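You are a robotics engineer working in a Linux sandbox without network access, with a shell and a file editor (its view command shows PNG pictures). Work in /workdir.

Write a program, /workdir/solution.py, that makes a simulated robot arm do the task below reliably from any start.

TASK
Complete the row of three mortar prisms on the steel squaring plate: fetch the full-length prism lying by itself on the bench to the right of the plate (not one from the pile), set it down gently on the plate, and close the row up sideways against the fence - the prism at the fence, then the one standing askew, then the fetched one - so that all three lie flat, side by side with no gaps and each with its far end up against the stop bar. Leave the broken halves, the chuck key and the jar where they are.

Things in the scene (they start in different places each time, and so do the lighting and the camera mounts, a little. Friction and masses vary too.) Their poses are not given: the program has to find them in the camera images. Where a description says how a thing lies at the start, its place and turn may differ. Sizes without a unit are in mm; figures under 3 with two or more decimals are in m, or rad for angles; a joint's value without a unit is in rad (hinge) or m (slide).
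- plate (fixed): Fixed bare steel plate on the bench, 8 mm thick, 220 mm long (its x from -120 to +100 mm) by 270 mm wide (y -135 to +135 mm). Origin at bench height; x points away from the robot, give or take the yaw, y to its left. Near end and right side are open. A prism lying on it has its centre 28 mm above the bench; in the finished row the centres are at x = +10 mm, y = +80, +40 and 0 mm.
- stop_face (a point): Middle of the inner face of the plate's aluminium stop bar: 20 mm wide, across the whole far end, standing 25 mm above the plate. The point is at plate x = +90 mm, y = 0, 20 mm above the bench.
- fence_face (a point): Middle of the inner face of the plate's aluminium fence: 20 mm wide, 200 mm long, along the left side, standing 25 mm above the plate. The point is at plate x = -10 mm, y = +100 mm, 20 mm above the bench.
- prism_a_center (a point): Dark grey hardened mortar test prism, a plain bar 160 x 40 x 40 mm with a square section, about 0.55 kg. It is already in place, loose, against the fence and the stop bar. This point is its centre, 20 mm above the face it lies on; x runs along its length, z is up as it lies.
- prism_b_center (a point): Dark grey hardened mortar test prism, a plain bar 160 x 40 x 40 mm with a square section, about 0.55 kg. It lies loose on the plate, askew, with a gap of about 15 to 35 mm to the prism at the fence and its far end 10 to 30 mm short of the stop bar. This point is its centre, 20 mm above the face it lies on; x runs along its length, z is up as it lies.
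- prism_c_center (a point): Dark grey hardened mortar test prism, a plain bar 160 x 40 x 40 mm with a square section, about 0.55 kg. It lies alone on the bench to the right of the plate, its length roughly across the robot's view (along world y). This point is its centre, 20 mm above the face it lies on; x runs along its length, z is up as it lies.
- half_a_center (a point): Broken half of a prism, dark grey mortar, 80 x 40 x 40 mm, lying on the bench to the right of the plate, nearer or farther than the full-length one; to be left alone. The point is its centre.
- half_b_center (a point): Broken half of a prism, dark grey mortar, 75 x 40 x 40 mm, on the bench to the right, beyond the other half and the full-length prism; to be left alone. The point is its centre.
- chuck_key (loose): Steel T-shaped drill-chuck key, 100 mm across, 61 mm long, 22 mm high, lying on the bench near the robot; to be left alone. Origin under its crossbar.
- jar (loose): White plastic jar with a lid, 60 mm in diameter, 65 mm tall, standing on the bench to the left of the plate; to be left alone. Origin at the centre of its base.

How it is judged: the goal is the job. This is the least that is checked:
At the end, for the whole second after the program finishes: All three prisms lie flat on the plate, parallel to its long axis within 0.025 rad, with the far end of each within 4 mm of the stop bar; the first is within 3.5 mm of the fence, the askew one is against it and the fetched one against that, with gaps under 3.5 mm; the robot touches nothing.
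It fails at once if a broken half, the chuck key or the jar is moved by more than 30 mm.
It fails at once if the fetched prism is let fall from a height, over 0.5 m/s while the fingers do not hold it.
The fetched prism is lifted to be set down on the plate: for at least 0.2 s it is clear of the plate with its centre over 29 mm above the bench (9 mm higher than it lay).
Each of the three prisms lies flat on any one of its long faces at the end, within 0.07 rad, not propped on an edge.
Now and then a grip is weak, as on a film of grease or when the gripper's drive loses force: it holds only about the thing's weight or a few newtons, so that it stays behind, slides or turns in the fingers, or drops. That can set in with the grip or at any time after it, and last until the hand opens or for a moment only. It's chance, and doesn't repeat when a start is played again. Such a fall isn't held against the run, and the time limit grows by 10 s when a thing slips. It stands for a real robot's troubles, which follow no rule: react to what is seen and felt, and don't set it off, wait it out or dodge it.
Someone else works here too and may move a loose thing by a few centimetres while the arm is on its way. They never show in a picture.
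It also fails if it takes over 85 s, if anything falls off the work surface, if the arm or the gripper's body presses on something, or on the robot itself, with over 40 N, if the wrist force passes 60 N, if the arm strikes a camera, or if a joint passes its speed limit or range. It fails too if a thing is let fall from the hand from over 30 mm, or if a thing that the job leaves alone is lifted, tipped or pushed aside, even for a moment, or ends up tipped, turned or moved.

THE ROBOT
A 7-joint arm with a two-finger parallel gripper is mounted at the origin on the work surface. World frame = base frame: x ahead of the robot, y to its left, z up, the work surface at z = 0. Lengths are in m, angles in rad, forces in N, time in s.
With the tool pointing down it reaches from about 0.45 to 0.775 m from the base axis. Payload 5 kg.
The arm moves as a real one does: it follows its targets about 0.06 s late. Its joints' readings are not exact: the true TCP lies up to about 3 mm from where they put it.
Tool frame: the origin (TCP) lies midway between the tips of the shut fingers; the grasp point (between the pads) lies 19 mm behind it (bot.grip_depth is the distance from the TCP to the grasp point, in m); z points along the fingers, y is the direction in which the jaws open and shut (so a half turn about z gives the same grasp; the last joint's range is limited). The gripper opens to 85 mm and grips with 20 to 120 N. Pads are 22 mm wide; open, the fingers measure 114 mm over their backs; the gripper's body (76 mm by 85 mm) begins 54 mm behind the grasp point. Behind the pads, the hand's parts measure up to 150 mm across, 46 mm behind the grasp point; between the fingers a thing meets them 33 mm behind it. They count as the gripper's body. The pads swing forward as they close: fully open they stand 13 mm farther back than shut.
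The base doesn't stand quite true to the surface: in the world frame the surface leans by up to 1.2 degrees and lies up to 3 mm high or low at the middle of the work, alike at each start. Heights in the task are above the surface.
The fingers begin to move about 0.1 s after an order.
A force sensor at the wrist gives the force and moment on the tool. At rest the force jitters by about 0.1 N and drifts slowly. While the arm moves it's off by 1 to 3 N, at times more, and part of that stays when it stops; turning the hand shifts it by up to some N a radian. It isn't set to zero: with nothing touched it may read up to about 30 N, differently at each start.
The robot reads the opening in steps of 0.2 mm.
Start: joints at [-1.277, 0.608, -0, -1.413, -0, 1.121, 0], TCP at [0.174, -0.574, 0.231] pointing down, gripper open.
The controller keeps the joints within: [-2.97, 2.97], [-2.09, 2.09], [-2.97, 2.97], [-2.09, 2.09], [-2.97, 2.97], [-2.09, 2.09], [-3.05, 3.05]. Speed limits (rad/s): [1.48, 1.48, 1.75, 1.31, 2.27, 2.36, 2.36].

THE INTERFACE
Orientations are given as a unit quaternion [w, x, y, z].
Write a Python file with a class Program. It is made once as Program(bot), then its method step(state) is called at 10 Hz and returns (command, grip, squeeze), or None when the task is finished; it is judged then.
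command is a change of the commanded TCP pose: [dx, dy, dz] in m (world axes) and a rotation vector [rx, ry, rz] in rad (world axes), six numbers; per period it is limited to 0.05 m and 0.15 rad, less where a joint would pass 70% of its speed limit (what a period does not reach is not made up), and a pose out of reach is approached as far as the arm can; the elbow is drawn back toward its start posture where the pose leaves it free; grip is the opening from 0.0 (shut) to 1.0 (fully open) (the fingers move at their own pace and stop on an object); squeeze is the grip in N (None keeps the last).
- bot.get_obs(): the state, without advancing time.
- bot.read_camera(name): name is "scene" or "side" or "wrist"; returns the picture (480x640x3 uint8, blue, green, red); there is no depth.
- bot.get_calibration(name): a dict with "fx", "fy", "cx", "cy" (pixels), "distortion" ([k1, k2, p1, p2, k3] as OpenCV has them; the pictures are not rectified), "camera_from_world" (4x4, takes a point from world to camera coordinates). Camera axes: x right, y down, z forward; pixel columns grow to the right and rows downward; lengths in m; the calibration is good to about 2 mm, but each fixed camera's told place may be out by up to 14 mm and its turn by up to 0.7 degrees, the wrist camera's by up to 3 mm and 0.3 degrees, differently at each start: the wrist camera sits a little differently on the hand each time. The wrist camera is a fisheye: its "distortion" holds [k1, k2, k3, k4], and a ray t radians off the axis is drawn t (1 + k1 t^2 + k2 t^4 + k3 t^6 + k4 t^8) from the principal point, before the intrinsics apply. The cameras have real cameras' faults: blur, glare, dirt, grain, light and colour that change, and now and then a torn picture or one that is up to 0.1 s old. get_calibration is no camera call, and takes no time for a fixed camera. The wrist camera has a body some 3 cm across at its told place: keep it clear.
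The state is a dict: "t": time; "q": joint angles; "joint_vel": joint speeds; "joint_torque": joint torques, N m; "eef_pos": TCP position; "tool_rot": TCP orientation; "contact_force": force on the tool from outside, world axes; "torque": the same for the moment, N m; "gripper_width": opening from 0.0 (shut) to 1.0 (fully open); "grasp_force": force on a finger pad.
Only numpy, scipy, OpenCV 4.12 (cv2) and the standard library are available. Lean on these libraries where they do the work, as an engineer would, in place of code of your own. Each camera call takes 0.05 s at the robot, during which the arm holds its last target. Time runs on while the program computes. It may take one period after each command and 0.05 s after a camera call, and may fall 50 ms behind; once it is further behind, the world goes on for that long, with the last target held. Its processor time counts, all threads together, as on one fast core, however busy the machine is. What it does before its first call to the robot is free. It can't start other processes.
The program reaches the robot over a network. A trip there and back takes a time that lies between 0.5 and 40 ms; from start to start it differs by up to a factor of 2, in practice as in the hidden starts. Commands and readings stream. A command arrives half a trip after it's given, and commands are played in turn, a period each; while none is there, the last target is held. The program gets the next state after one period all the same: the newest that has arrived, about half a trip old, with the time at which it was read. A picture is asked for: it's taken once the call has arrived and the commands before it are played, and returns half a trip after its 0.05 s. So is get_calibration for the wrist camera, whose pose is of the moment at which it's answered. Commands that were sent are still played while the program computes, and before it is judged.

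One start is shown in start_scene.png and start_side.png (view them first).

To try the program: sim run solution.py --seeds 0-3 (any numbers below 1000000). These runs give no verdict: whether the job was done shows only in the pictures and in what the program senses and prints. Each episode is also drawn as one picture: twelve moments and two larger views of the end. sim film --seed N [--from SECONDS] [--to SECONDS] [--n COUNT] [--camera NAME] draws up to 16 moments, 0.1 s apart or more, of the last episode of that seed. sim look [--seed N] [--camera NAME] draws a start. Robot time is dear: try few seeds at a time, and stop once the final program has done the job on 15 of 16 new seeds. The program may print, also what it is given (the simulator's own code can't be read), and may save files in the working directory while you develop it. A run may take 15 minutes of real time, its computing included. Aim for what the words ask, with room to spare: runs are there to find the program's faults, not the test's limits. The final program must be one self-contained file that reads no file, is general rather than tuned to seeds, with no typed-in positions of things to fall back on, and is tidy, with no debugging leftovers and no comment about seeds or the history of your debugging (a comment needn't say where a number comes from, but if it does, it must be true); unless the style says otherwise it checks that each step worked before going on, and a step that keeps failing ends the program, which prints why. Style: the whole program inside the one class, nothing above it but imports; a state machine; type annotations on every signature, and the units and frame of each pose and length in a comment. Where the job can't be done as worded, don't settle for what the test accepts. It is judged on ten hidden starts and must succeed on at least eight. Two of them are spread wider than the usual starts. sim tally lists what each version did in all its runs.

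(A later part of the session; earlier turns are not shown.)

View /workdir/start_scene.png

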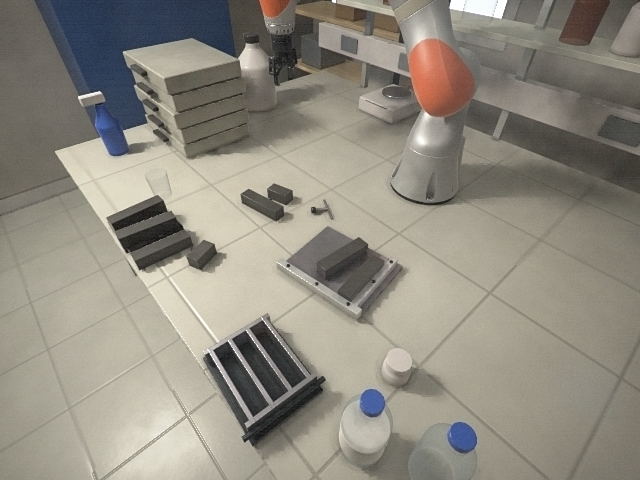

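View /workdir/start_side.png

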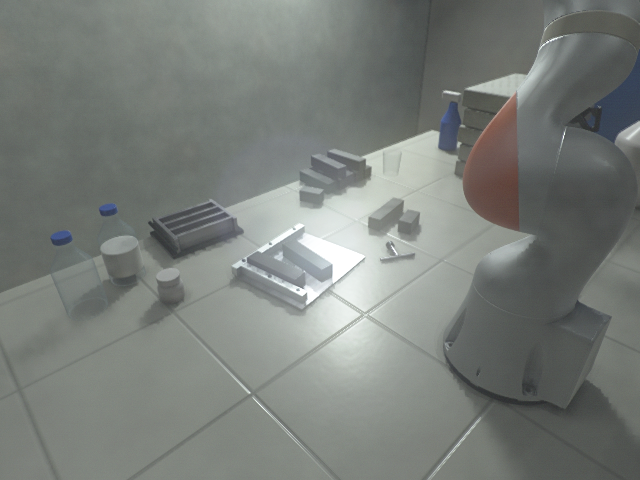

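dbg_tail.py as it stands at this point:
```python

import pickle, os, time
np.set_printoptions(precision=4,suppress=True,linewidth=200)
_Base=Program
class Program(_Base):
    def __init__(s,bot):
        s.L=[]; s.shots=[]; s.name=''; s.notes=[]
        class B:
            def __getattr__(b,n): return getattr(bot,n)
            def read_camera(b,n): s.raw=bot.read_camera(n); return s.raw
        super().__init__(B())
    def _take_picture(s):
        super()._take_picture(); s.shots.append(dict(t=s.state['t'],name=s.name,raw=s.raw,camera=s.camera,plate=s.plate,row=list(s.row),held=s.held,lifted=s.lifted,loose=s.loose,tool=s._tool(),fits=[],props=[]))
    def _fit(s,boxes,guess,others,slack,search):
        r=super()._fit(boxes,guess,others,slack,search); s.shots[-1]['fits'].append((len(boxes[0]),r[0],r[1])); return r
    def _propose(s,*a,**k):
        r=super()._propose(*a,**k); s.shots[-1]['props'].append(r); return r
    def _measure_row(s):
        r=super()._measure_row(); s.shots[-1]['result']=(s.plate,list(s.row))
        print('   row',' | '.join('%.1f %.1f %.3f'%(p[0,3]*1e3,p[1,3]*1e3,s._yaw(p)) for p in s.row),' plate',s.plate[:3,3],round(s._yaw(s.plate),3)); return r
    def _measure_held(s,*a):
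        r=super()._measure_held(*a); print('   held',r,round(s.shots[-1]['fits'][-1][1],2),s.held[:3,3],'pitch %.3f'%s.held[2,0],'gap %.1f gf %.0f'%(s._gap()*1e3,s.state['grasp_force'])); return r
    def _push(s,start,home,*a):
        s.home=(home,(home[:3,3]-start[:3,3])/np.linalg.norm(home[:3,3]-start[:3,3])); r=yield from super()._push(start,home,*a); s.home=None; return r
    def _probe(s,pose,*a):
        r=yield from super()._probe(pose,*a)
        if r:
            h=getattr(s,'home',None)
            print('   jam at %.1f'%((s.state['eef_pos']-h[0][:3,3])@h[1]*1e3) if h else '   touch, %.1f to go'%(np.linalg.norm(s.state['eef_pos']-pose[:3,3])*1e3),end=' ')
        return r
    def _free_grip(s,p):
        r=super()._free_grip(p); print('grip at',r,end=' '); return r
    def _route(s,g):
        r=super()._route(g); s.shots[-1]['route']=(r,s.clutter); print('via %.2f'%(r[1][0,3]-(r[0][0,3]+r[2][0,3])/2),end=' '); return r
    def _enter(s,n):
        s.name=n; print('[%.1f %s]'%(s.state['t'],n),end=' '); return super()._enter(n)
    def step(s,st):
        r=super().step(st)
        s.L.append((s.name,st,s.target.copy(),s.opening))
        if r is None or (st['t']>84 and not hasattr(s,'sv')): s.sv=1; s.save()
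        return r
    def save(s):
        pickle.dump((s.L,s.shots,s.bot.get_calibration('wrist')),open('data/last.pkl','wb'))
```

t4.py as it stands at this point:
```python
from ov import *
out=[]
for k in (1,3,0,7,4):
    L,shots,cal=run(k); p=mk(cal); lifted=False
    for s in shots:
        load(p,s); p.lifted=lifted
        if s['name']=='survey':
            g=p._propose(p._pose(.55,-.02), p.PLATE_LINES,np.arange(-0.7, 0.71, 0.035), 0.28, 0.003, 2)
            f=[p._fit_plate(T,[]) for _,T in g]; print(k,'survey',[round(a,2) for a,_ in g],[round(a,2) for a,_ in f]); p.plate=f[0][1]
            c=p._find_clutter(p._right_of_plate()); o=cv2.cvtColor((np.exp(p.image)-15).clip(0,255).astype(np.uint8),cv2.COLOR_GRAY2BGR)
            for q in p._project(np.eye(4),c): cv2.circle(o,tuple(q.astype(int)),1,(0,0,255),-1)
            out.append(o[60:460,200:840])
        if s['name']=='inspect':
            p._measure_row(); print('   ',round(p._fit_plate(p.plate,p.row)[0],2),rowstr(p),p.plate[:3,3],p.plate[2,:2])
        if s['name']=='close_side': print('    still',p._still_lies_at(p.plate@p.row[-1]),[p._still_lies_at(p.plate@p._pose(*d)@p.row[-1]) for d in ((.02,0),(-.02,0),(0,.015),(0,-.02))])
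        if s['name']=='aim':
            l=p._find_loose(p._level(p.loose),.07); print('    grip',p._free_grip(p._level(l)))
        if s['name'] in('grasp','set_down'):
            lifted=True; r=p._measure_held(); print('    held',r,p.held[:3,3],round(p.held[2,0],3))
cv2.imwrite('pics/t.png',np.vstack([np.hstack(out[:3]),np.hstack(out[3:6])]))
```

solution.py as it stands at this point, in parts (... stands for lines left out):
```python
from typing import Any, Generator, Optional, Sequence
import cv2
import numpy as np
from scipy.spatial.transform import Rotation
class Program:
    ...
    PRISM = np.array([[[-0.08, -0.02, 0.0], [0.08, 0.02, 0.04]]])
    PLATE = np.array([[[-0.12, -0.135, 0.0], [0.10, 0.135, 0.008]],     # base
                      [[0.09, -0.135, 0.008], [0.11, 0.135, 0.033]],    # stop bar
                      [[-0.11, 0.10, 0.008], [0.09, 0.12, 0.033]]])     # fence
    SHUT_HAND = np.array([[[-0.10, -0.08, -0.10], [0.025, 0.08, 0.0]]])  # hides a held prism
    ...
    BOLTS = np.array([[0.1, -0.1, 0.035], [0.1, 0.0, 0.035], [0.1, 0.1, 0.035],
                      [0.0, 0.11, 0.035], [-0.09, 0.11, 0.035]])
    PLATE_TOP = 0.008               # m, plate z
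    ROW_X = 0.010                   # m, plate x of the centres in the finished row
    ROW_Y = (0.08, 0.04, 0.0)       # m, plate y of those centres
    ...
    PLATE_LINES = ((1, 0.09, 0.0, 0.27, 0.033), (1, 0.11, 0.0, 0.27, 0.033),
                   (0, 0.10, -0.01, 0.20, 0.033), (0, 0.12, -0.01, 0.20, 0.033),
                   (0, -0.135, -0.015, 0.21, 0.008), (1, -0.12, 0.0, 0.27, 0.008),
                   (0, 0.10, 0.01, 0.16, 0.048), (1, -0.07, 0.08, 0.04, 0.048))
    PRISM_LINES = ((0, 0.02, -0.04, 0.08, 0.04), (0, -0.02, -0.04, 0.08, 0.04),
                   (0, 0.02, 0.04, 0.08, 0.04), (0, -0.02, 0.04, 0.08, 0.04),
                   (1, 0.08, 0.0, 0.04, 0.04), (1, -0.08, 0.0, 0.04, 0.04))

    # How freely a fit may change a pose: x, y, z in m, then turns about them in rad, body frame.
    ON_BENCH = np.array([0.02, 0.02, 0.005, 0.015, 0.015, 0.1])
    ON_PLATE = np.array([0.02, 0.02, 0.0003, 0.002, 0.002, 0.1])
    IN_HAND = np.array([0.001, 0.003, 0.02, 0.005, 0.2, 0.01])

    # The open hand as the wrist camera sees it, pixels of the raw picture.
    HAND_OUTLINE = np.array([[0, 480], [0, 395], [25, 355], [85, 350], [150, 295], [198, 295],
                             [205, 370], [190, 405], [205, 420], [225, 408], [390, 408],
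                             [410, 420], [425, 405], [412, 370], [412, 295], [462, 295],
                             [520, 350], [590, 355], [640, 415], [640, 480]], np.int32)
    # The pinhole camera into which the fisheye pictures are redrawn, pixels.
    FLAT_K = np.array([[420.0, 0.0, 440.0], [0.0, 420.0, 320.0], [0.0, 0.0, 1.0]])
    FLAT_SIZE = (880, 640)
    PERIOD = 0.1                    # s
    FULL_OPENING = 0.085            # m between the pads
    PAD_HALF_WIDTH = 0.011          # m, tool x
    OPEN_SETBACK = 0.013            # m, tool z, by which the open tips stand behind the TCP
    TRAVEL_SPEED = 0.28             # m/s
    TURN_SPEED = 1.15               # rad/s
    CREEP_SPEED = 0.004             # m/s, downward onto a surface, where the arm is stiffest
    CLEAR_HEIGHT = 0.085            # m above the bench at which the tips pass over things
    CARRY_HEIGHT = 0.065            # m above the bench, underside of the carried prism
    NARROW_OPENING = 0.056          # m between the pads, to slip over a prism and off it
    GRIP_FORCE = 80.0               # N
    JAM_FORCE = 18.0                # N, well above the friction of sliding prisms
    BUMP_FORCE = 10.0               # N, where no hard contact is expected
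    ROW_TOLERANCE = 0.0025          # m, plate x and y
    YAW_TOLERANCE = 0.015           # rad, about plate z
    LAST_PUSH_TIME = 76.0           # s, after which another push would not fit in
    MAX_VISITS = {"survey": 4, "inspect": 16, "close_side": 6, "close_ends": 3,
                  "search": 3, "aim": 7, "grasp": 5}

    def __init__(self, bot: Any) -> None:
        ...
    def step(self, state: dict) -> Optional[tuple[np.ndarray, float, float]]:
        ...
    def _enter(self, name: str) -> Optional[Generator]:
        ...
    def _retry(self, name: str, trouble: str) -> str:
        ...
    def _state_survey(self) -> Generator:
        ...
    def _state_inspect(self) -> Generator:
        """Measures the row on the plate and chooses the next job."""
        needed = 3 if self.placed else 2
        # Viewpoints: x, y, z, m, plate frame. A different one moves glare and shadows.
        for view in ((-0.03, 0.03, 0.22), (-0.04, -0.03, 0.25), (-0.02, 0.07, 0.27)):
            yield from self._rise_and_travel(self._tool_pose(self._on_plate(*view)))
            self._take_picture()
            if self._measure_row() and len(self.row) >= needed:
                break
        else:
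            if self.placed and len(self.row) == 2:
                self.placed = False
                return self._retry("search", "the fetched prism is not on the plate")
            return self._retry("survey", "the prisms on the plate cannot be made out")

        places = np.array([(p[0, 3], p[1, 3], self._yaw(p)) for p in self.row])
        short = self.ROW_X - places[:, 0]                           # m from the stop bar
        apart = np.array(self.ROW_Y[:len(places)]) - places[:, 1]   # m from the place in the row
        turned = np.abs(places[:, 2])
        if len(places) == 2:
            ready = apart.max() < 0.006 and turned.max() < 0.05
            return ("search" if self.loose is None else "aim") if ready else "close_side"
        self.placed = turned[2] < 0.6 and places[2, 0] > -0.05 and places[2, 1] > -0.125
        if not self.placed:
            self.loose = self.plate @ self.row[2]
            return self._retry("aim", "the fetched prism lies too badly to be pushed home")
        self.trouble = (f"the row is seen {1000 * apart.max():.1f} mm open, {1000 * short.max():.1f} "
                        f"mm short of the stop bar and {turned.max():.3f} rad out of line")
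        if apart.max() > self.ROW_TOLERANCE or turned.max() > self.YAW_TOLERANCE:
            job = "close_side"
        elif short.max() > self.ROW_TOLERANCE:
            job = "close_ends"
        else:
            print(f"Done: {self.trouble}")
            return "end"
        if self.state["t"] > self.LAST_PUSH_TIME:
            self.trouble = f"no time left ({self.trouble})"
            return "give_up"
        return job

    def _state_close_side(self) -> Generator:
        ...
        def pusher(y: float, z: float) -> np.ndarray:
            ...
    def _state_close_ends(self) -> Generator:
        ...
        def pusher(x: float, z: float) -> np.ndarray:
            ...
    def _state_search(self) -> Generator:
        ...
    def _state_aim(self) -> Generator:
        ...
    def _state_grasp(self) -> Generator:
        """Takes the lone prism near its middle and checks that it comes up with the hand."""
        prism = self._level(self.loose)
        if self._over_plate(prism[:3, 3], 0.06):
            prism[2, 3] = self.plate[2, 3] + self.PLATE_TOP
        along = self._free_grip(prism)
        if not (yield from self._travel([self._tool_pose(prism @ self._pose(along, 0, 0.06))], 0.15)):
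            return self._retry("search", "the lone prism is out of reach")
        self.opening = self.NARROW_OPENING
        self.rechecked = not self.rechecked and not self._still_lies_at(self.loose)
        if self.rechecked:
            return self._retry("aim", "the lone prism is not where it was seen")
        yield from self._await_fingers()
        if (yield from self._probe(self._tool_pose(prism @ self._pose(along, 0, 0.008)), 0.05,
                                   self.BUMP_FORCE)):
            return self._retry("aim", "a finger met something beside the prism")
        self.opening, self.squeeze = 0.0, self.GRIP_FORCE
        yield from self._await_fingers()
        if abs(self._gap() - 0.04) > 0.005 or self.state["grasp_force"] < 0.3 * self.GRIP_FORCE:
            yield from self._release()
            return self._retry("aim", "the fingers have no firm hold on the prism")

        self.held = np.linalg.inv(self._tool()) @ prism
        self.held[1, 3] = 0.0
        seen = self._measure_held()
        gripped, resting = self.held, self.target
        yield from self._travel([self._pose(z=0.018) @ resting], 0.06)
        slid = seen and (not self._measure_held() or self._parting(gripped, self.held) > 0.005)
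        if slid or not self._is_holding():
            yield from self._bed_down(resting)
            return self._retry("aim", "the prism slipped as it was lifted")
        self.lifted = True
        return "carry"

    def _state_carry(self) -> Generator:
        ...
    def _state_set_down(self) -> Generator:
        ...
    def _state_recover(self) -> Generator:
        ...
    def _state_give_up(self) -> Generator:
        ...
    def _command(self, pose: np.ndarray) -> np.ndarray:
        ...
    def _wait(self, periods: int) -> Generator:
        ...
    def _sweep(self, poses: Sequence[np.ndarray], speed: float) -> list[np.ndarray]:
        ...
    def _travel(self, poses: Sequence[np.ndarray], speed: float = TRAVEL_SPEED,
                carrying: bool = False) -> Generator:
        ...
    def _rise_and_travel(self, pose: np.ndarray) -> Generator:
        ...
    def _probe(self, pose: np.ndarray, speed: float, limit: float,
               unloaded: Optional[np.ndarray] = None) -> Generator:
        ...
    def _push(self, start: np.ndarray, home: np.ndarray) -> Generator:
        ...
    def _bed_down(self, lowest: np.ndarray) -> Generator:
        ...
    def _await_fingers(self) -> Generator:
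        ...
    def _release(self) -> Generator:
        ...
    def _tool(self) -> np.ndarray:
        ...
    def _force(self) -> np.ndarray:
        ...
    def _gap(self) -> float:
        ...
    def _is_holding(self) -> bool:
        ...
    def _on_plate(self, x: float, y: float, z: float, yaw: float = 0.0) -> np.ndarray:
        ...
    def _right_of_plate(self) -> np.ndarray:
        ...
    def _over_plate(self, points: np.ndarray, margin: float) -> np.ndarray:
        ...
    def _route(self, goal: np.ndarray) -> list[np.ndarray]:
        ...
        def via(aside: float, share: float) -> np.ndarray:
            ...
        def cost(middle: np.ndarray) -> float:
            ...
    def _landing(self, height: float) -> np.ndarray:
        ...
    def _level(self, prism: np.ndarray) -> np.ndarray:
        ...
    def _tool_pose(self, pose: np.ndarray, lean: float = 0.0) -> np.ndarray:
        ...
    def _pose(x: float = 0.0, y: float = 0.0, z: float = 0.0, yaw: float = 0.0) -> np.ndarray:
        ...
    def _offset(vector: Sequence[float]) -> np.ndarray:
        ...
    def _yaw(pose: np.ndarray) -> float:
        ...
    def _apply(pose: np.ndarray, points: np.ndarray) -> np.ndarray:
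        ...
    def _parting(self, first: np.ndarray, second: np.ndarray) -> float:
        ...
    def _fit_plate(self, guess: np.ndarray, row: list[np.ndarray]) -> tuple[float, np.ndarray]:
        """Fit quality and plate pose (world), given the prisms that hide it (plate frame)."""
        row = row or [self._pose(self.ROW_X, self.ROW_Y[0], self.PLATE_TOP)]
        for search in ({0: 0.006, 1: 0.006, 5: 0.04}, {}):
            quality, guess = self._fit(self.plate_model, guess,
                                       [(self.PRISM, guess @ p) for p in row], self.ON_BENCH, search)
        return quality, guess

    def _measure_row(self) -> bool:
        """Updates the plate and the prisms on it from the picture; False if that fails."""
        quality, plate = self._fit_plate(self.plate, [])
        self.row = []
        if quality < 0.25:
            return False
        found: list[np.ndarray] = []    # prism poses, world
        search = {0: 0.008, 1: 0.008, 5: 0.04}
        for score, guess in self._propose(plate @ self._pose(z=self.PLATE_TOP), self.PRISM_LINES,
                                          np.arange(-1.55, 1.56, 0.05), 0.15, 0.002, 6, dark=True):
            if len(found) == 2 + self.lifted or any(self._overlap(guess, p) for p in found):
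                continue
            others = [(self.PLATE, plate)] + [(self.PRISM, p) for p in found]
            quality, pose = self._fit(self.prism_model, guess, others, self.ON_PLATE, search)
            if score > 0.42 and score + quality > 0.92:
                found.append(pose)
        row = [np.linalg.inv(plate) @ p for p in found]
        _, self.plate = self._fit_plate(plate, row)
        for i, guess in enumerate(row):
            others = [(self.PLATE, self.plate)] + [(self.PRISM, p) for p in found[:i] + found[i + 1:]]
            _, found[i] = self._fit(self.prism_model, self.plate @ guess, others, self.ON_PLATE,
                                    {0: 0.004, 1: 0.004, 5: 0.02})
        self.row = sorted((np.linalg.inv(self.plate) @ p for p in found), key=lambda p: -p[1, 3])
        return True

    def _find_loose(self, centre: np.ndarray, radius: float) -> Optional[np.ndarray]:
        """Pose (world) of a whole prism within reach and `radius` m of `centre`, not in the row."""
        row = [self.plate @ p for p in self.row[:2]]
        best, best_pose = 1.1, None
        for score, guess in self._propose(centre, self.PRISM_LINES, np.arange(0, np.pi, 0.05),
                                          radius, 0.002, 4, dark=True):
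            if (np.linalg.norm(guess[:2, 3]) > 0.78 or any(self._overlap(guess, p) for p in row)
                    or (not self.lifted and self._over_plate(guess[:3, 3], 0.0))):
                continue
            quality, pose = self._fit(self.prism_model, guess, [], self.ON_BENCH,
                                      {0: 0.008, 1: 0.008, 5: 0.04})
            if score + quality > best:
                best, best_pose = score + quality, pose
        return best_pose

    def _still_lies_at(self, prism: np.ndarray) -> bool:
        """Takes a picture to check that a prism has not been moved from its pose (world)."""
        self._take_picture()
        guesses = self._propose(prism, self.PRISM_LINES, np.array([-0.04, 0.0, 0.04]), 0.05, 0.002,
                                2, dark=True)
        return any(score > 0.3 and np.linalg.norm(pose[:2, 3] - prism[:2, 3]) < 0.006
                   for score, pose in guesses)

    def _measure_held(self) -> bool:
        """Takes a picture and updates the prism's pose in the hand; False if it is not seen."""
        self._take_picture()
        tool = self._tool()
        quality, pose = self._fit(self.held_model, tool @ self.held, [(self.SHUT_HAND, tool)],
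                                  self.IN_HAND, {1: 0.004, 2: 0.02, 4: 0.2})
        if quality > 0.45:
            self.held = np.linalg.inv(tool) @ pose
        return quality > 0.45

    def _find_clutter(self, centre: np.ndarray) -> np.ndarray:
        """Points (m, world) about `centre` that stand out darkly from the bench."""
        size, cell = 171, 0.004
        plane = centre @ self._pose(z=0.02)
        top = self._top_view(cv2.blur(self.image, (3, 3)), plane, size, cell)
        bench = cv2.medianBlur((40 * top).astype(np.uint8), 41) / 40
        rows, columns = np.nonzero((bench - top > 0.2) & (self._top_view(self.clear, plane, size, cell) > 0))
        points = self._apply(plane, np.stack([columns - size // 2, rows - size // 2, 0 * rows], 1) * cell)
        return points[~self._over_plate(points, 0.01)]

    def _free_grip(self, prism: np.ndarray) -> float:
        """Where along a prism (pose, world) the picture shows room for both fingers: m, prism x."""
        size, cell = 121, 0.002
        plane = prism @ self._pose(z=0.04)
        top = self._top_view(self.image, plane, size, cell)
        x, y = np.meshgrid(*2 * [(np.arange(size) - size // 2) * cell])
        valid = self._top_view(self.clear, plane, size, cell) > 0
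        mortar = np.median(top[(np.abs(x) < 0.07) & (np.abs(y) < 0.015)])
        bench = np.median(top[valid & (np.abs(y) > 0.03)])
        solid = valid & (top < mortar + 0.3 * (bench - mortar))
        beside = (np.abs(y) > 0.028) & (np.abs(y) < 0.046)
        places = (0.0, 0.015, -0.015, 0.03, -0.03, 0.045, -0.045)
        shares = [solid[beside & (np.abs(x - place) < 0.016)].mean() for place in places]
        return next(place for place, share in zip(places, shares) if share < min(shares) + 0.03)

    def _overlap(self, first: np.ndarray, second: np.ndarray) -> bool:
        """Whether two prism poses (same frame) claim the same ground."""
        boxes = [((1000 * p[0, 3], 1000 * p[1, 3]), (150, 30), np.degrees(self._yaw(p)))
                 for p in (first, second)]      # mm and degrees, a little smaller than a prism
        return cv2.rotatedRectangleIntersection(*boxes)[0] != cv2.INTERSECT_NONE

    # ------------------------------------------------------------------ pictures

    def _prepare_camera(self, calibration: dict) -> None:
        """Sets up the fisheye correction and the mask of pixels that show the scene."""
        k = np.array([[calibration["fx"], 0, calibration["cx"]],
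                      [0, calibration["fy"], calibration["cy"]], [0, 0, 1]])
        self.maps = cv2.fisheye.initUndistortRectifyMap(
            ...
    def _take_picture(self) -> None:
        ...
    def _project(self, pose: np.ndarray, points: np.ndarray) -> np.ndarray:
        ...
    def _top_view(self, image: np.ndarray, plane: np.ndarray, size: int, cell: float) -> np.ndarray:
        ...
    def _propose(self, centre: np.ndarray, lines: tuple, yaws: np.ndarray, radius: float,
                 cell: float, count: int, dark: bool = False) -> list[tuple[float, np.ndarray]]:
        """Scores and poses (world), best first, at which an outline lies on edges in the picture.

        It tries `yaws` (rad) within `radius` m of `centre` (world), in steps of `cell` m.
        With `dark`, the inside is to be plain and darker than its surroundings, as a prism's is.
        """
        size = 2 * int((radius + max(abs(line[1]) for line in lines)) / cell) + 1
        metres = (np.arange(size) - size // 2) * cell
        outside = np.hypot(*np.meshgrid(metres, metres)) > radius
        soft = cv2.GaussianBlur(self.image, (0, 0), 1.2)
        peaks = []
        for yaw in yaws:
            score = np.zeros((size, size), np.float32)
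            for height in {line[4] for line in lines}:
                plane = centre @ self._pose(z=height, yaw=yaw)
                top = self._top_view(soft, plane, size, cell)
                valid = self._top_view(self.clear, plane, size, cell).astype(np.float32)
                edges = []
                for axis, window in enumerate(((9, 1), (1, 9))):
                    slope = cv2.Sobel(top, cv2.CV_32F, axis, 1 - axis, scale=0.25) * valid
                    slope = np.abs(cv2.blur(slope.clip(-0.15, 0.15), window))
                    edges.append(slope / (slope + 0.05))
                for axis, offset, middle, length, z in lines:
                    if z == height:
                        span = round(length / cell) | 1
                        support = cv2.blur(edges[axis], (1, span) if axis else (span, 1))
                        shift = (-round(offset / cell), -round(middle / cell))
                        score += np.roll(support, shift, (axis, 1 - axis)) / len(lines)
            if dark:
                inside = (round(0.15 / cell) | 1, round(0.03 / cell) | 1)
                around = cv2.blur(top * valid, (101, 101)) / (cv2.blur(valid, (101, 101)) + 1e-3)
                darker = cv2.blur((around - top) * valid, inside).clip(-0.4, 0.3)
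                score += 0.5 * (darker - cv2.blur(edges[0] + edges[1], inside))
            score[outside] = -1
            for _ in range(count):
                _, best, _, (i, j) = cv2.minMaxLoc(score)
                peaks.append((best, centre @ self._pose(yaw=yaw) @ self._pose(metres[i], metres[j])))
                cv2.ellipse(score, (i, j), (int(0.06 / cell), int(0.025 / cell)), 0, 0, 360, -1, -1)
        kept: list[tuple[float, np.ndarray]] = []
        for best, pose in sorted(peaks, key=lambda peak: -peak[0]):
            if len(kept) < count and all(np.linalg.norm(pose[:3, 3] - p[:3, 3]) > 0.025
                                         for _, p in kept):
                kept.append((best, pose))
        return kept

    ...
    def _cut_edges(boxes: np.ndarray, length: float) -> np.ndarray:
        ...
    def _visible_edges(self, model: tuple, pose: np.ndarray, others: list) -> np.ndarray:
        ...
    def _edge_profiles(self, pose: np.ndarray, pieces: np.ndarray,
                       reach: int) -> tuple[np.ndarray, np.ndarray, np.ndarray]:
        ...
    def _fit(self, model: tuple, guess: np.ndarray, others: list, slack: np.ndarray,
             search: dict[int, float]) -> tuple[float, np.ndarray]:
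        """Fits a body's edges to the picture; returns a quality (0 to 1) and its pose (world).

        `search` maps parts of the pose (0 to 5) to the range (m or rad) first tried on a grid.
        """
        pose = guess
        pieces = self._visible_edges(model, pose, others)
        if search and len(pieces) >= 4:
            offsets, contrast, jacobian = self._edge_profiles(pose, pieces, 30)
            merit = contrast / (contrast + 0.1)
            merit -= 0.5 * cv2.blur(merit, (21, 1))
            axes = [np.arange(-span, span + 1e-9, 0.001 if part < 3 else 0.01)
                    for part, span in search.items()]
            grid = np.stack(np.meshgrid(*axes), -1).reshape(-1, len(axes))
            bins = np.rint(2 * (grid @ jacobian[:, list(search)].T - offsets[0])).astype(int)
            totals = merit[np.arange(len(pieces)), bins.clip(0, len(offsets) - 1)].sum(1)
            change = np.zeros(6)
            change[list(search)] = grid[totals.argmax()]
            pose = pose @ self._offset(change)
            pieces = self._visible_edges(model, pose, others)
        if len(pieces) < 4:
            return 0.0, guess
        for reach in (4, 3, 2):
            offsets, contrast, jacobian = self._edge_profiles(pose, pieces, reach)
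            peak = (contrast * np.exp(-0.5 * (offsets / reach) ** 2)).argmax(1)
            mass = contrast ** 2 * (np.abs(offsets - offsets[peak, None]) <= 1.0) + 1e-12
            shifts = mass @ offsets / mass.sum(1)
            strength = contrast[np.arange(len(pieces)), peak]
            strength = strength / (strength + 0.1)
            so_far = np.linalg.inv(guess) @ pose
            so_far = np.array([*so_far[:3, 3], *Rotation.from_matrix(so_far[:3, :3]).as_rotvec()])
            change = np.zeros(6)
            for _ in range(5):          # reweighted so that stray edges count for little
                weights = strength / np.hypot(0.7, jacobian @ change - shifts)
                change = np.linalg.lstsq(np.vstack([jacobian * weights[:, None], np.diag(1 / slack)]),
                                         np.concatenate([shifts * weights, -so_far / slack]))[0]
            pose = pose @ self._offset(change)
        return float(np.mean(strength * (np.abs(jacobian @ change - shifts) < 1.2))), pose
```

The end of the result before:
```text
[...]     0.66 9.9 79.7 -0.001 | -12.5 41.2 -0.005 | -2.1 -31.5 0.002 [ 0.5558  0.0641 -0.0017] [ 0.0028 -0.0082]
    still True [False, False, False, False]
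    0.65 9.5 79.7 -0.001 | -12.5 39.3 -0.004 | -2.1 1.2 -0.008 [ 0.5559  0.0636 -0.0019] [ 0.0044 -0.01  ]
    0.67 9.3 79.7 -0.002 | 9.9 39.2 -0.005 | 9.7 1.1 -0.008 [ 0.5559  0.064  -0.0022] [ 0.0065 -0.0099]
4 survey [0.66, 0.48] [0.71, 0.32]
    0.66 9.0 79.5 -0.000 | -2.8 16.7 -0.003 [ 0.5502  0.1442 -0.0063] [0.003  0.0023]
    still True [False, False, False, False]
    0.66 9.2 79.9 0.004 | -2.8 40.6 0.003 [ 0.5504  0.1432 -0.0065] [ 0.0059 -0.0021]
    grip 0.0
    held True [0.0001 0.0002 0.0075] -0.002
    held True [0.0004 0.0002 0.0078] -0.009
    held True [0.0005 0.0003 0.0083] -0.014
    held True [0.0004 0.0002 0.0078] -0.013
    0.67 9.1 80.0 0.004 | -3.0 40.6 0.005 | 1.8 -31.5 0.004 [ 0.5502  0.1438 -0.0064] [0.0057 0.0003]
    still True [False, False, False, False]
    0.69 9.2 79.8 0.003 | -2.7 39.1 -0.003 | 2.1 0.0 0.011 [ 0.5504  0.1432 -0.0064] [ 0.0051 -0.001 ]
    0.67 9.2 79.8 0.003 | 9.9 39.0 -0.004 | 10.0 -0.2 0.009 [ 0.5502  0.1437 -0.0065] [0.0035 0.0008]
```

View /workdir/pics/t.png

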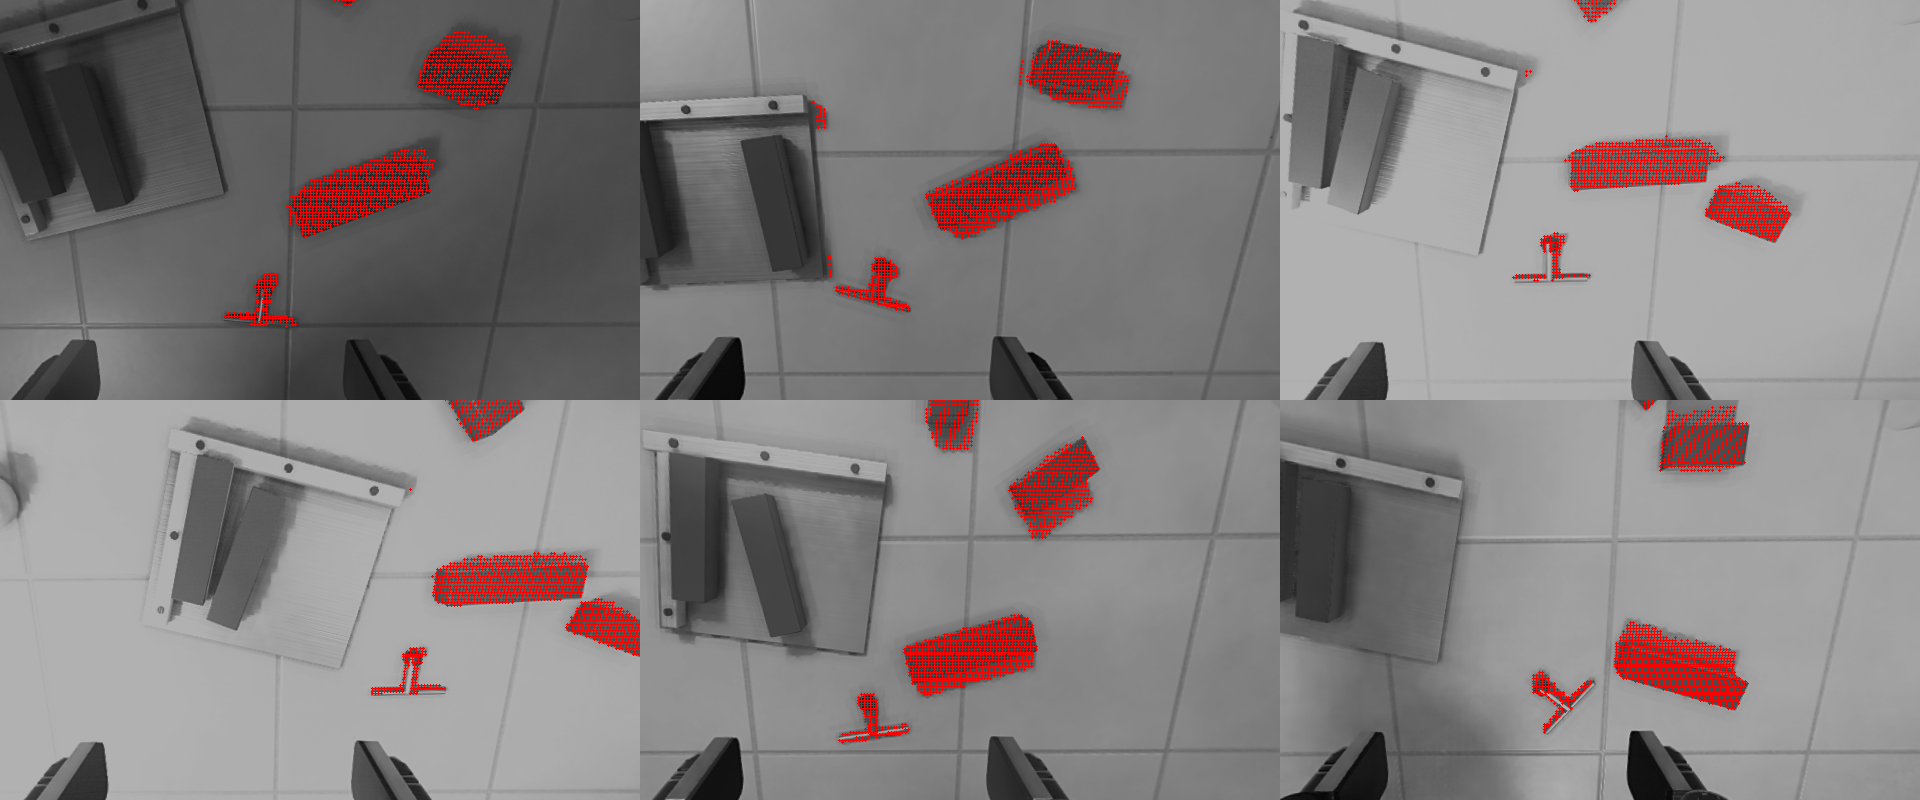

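```bash
cd /workdir; cat > ed.py <<'E'
s=open('solution.py').read()
def rep(a,b):
    global s
    assert s.count(a)==1,(s.count(a),a); s=s.replace(a,b)
def block(start,end,new):
    global s
    i=s.index(start); j=s.index(end,i); s=s[:i]+new+s[j:]
def save(): open('solution.py','w').write(s)
E
python3 - <<'E'
exec(open('ed.py').read())
rep("""
    # How freely a fit""","""    HALF_LINES = ((0, 0.02, 0.0, 0.07, 0.04), (0, -0.02, 0.0, 0.07, 0.04),
                  (1, 0.039, 0.0, 0.04, 0.04), (1, -0.039, 0.0, 0.04, 0.04))

    # How freely a fit""")
block("    def _free_grip","    # ------------------------------------------------------------------ pictures",'''    def _free_grip(self, prism: np.ndarray) -> Optional[float]:
        """Where along a prism (pose, world) both fingers have room: m, prism x."""
        halves = self._propose(prism, self.HALF_LINES, np.arange(0, np.pi, 0.1), 0.13, 0.002, 6,
                               dark=True)
        things = [(self.plate @ p, (0.16, 0.04)) for p in self.row[:2]]
        things += [(pose, (0.08, 0.04)) for score, pose in halves
                   if score > 0.55 and not self._overlap(prism, pose, second_size=(0.07, 0.03))]
        fingers = (0.028, self.NARROW_OPENING + 0.032)
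        for along in (0.0, 0.015, -0.015, 0.03, -0.03, 0.045, -0.045):
            if not any(self._overlap(prism @ self._pose(along), pose, fingers, size)
                       for pose, size in things):
                return along
        return None

    def _overlap(self, first: np.ndarray, second: np.ndarray,
                 first_size: tuple[float, float] = (0.15, 0.03),
                 second_size: tuple[float, float] = (0.15, 0.03)) -> bool:
        """Whether rectangles (m; by default just inside a prism) at two poses (world) meet."""
        boxes = [(1000 * pose[:2, 3], 1000 * np.array(size), np.degrees(self._yaw(pose)))
                 for pose, size in ((first, first_size), (second, second_size))]
        return cv2.rotatedRectangleIntersection(*boxes)[0] != cv2.INTERSECT_NONE

''')
rep("""        along = self._free_grip(prism)
""","""        along = self._free_grip(prism)
        if along is None:
            return self._retry("inspect", "there is no room for the fingers beside the prism")
""")
rep("inside = (round(0.15 / cell) | 1, round(0.03 / cell) | 1)","inside = (round((2 * extent - 0.01) / cell) | 1, round(0.03 / cell) | 1)")
rep("        size = 2 * int((radius + max(abs(line[1]) for line in lines)) / cell) + 1\n","        extent = max(abs(line[1]) for line in lines)\n        size = 2 * int((radius + extent) / cell) + 1\n")
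block("    def _measure_held","    def _find_clutter",'''    def _measure_held(self, fresh: bool = False) -> bool:
        """Takes a picture and updates the prism's pose in the hand; False if it is not seen.

        After a `fresh` grip it is sought sideways; from then on it can only sink or swing.
        """
        self._take_picture()
        tool = self._tool()
        searches = [{1: (-0.005, 0.005)}] if fresh else [{}, {2: (-0.025, 0.0), 4: (-0.2, 0.2)}]
        quality, pose = max((self._fit(self.held_model, tool @ self.held, [(self.SHUT_HAND, tool)],
                                       self.IN_HAND, search) for search in searches),
                            key=lambda fit: fit[0])
        if quality > 0.45:
            self.held = np.linalg.inv(tool) @ pose
        return quality > 0.45

''')
rep("seen = self._measure_held()","seen = self._measure_held(fresh=True)")
rep("""    # The open hand as""","""    # Ranges tried around a coarse pose: x and y in m and the turn about z in rad, body frame.
    NEARBY = {0: (-0.008, 0.008), 1: (-0.008, 0.008), 5: (-0.04, 0.04)}

    # The open hand as""")
rep("({0: 0.006, 1: 0.006, 5: 0.04}, {})","(self.NEARBY, {})")
rep("        search = {0: 0.008, 1: 0.008, 5: 0.04}\n","")
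rep("self.ON_PLATE, search)","self.ON_PLATE, self.NEARBY)")
rep("""self.ON_BENCH,
                                      {0: 0.008, 1: 0.008, 5: 0.04})""","self.ON_BENCH, self.NEARBY)")
block("        for i, guess in enumerate(row):","        self.row = sorted",'''        # The seam between touching prisms is a line, not an edge: wider neighbours mask it.
        wider = self.PRISM + [[0.0, -0.004, 0.0], [0.0, 0.004, 0.002]]
        for i, guess in enumerate(row):
            others = [(self.PLATE, self.plate)] + [(wider, p) for p in found[:i] + found[i + 1:]]
            _, found[i] = self._fit(self.prism_model, self.plate @ guess, others, self.ON_PLATE, {})
''')
rep("search: dict[int, float])","search: dict[int, tuple[float, float]])")
rep("""np.arange(-span, span + 1e-9, 0.001 if part < 3 else 0.01)
                    for part, span in""","""np.arange(low, high + 1e-9, 0.001 if part < 3 else 0.01)
                    for part, (low, high) in""")
block("        places = np.array([(p[0, 3]","        if self.state[\"t\"] >",'''        # If the outermost prism is home and square, there is no room for gaps behind it.
        outer = self.row[-1]
        apart = self.ROW_Y[len(self.row) - 1] - outer[1, 3]         # m, plate y
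        turned = abs(self._yaw(outer))
        short = self.ROW_X - min(p[0, 3] for p in self.row)         # m, plate x
        if len(self.row) == 2:
            if apart > 0.006 or turned > 0.05:
                return "close_side"
            return "search" if self.loose is None else "aim"
        self.placed = turned < 0.6 and outer[0, 3] > -0.05 and outer[1, 3] > -0.125
        if not self.placed:
            self.loose = self.plate @ outer
            return self._retry("aim", "the fetched prism lies too badly to be pushed home")
        self.trouble = (f"the row is seen {1000 * max(apart, 0):.1f} mm open, {turned:.3f} rad out "
                        f"of line and {1000 * max(short, 0):.1f} mm short of the stop bar")
        if apart > self.ROW_TOLERANCE or turned > self.YAW_TOLERANCE:
            job = "close_side"
        elif short > self.ROW_TOLERANCE:
            job = "close_ends"
        else:
            print(f"Done: {self.trouble}")
            return "end"
''')
rep("ROW_TOLERANCE = 0.0025 ","ROW_TOLERANCE = 0.002  ")
save()
d=open('dbg_tail.py').read()
d=d.replace("def _measure_held(s,*a):","def _measure_held(s,*a,**k):").replace("_measure_held(*a)","_measure_held(*a,**k)").replace("round(s.shots[-1]['fits'][-1][1],2)","[round(f[1],2) for f in s.shots[-1]['fits']]")
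open('dbg_tail.py','w').write(d)
t=open('t4.py').read()
t=t.replace("print('    grip',p._free_grip(p._level(l)))","print('    grip',p._free_grip(p._level(l)),[(round(a,2),p._overlap(l,T,second_size=(.07,.03))) for a,T in p._propose(p._level(l), p.HALF_LINES, np.arange(0, np.pi, 0.1), 0.13, 0.002, 6,dark=True)])").replace("lifted=True; r=p._measure_held();","r=p._measure_held(not lifted); lifted=True;")
open('t4.py','w').write(t)
E
python3 t4.py | grep -v still | cut -c1-130
```

```text
1 survey [0.62, 0.52] [0.67, 0.3]
    0.65 9.1 79.7 -0.000 | -21.3 -0.6 0.022 [ 0.5836  0.1031 -0.0037] [-0.0008 -0.0005]
    0.63 9.1 80.3 0.000 | -20.6 41.0 0.012 [ 0.5836  0.1032 -0.0037] [ 0.0017 -0.0001]
    grip 0.0 [(0.64, True), (0.62, True), (0.35, False), (0.32, True), (0.31, True), (0.29, False)]
    held True [-0.0002 -0.0019  0.0081] -0.006
    held True [-0.0002 -0.0018  0.0079] -0.004
    held True [-0.0002 -0.0019  0.0081] -0.005
    held True [-0.0003 -0.0021  0.0079] -0.002
    0.63 9.1 80.3 0.000 | -20.7 42.1 0.026 | 1.2 -30.7 0.006 [ 0.5836  0.1027 -0.0038] [ 0.0025 -0.0001]
    0.64 9.1 80.3 0.000 | -20.9 39.9 -0.006 | 1.0 0.2 0.002 [ 0.5836  0.1031 -0.0037] [0.0031 0.0002]
    0.63 9.1 80.3 0.000 | 9.8 41.0 -0.019 | 9.8 -0.2 -0.004 [ 0.5836  0.1026 -0.0039] [ 0.0015 -0.0017]
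3 survey [0.6, 0.54] [0.68, 0.35]
    0.67 8.8 79.4 -0.000 | -14.6 -89.2 0.114 [ 0.4989  0.1417 -0.0018] [ 0.0011 -0.0021]
    0.72 8.7 79.8 0.003 | -12.4 41.2 -0.009 [ 0.4989  0.1405 -0.0015] [-0.0049 -0.0104]
    grip 0.0 [(0.66, True), (0.61, True), (0.4, True), (0.38, True), (0.37, True), (0.32, True)]
    grip 0.0 [(0.68, True), (0.62, True), (0.41, True), (0.36, True), (0.34, True), (0.32, True)]
    held True [-0.0001  0.0002  0.0082] -0.011
    held True [-0.      0.0002  0.0083] -0.011
    held True [-0.     0.     0.007] -0.002
    0.68 8.6 79.9 0.003 | -12.4 41.3 -0.008 | -3.7 -31.0 0.003 [ 0.4988  0.141  -0.0014] [-0.0048 -0.0064]
    0.68 8.6 79.8 0.003 | -12.0 41.3 -0.007 | -3.8 1.7 -0.007 [ 0.4988  0.1404 -0.0012] [-0.0076 -0.0106]
    0.66 8.9 79.8 0.003 | 9.5 41.2 -0.001 | 9.4 1.1 -0.010 [ 0.4986  0.1409 -0.0014] [-0.0077 -0.011 ]
    0.71 9.8 79.7 0.002 | 9.5 41.2 -0.011 | 9.4 1.1 -0.010 [ 0.4985  0.1409 -0.0013] [-0.0074 -0.0129]
0 survey [0.52, 0.45] [0.56, 0.26]
0 survey [0.62, 0.43] [0.61, 0.22]
    0.49 9.4 79.5 0.000 | -9.2 23.8 -0.118 [ 0.5639  0.0837 -0.0026] [0.0088 0.0016]
    0.51 9.3 79.7 0.004 | -11.8 40.9 0.010 [ 0.564   0.0828 -0.0028] [ 0.0096 -0.    ]
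    grip 0.0 [(0.63, True), (0.56, True), (0.33, True), (0.29, True), (0.29, False), (0.26, False)]
    held True [-0.0002  0.0012  0.008 ] -0.006
    held True [-0.0002  0.0012  0.008 ] -0.005
    held True [-0.0001  0.0011  0.0081] -0.007
    held True [0.     0.001  0.0083] -0.012
    0.45 9.3 79.6 0.004 | -12.0 40.8 0.012 | 1.8 -32.6 0.006 [ 0.5639  0.0835 -0.0028] [0.0096 0.0002]
    0.48 9.4 79.7 0.003 | -11.7 39.7 -0.007 | 1.9 0.2 0.001 [ 0.564   0.0827 -0.0028] [0.0111 0.0001]
    0.45 9.4 79.6 0.006 | 10.0 40.4 -0.006 | 10.0 0.1 0.003 [ 0.5639  0.0833 -0.0028] [0.0088 0.0007]
7 survey [0.66, 0.53] [0.7, 0.27]
    0.67 9.4 79.6 -0.002 | -20.9 -12.6 0.328 [ 0.5559  0.0646 -0.002 ] [ 0.0059 -0.0088]
    0.65 9.2 79.9 -0.002 | -12.5 41.0 -0.008 [ 0.556   0.0636 -0.002 ] [ 0.0067 -0.0101]
    grip 0.0 [(0.71, True), (0.67, True), (0.4, False), (0.4, True), (0.39, True), (0.33, True)]
    held True [-0.0001 -0.0008  0.0085] -0.007
    held True [-0.0001 -0.0007  0.0083] -0.005
    held True [ 0.0003 -0.0007  0.0157] -0.007
    0.67 8.9 79.8 -0.001 | -12.5 41.0 -0.012 | -2.1 -31.5 0.002 [ 0.5558  0.0641 -0.0017] [ 0.0028 -0.0082]
    0.65 9.3 79.8 -0.002 | -12.5 39.3 -0.004 | -2.1 1.3 -0.010 [ 0.5559  0.0636 -0.0019] [ 0.0044 -0.01  ]
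    0.67 9.6 79.9 -0.001 | 9.9 39.2 -0.006 | 9.7 -0.4 -0.005 [ 0.5559  0.064  -0.0022] [ 0.0065 -0.0099]
4 survey [0.66, 0.48] [0.71, 0.32]
    0.66 9.0 79.5 -0.000 | -2.8 16.7 -0.003 [ 0.5502  0.1442 -0.0063] [0.003  0.0023]
    0.66 9.2 79.9 0.001 | -2.7 40.4 0.004 [ 0.5504  0.1432 -0.0065] [ 0.0059 -0.0021]
    grip 0.0 [(0.62, True), (0.62, True), (0.34, True), (0.32, True), (0.31, False), (0.26, True)]
    held True [0.0001 0.0002 0.0075] -0.002
    held True [0.0004 0.0002 0.0078] -0.009
    held True [0.0005 0.0003 0.0083] -0.014
    held True [0.0004 0.0002 0.0078] -0.013
    0.67 9.0 80.0 0.001 | -2.8 40.5 0.006 | 1.8 -31.5 0.004 [ 0.5502  0.1438 -0.0064] [0.0057 0.0003]
    0.69 9.1 79.9 0.002 | -2.8 41.0 -0.005 | 2.1 0.5 0.002 [ 0.5504  0.1432 -0.0064] [ 0.0051 -0.001 ]
    0.67 9.2 80.0 0.002 | 9.9 39.0 -0.004 | 9.9 0.3 0.001 [ 0.5502  0.1437 -0.0065] [0.0035 0.0008]
```

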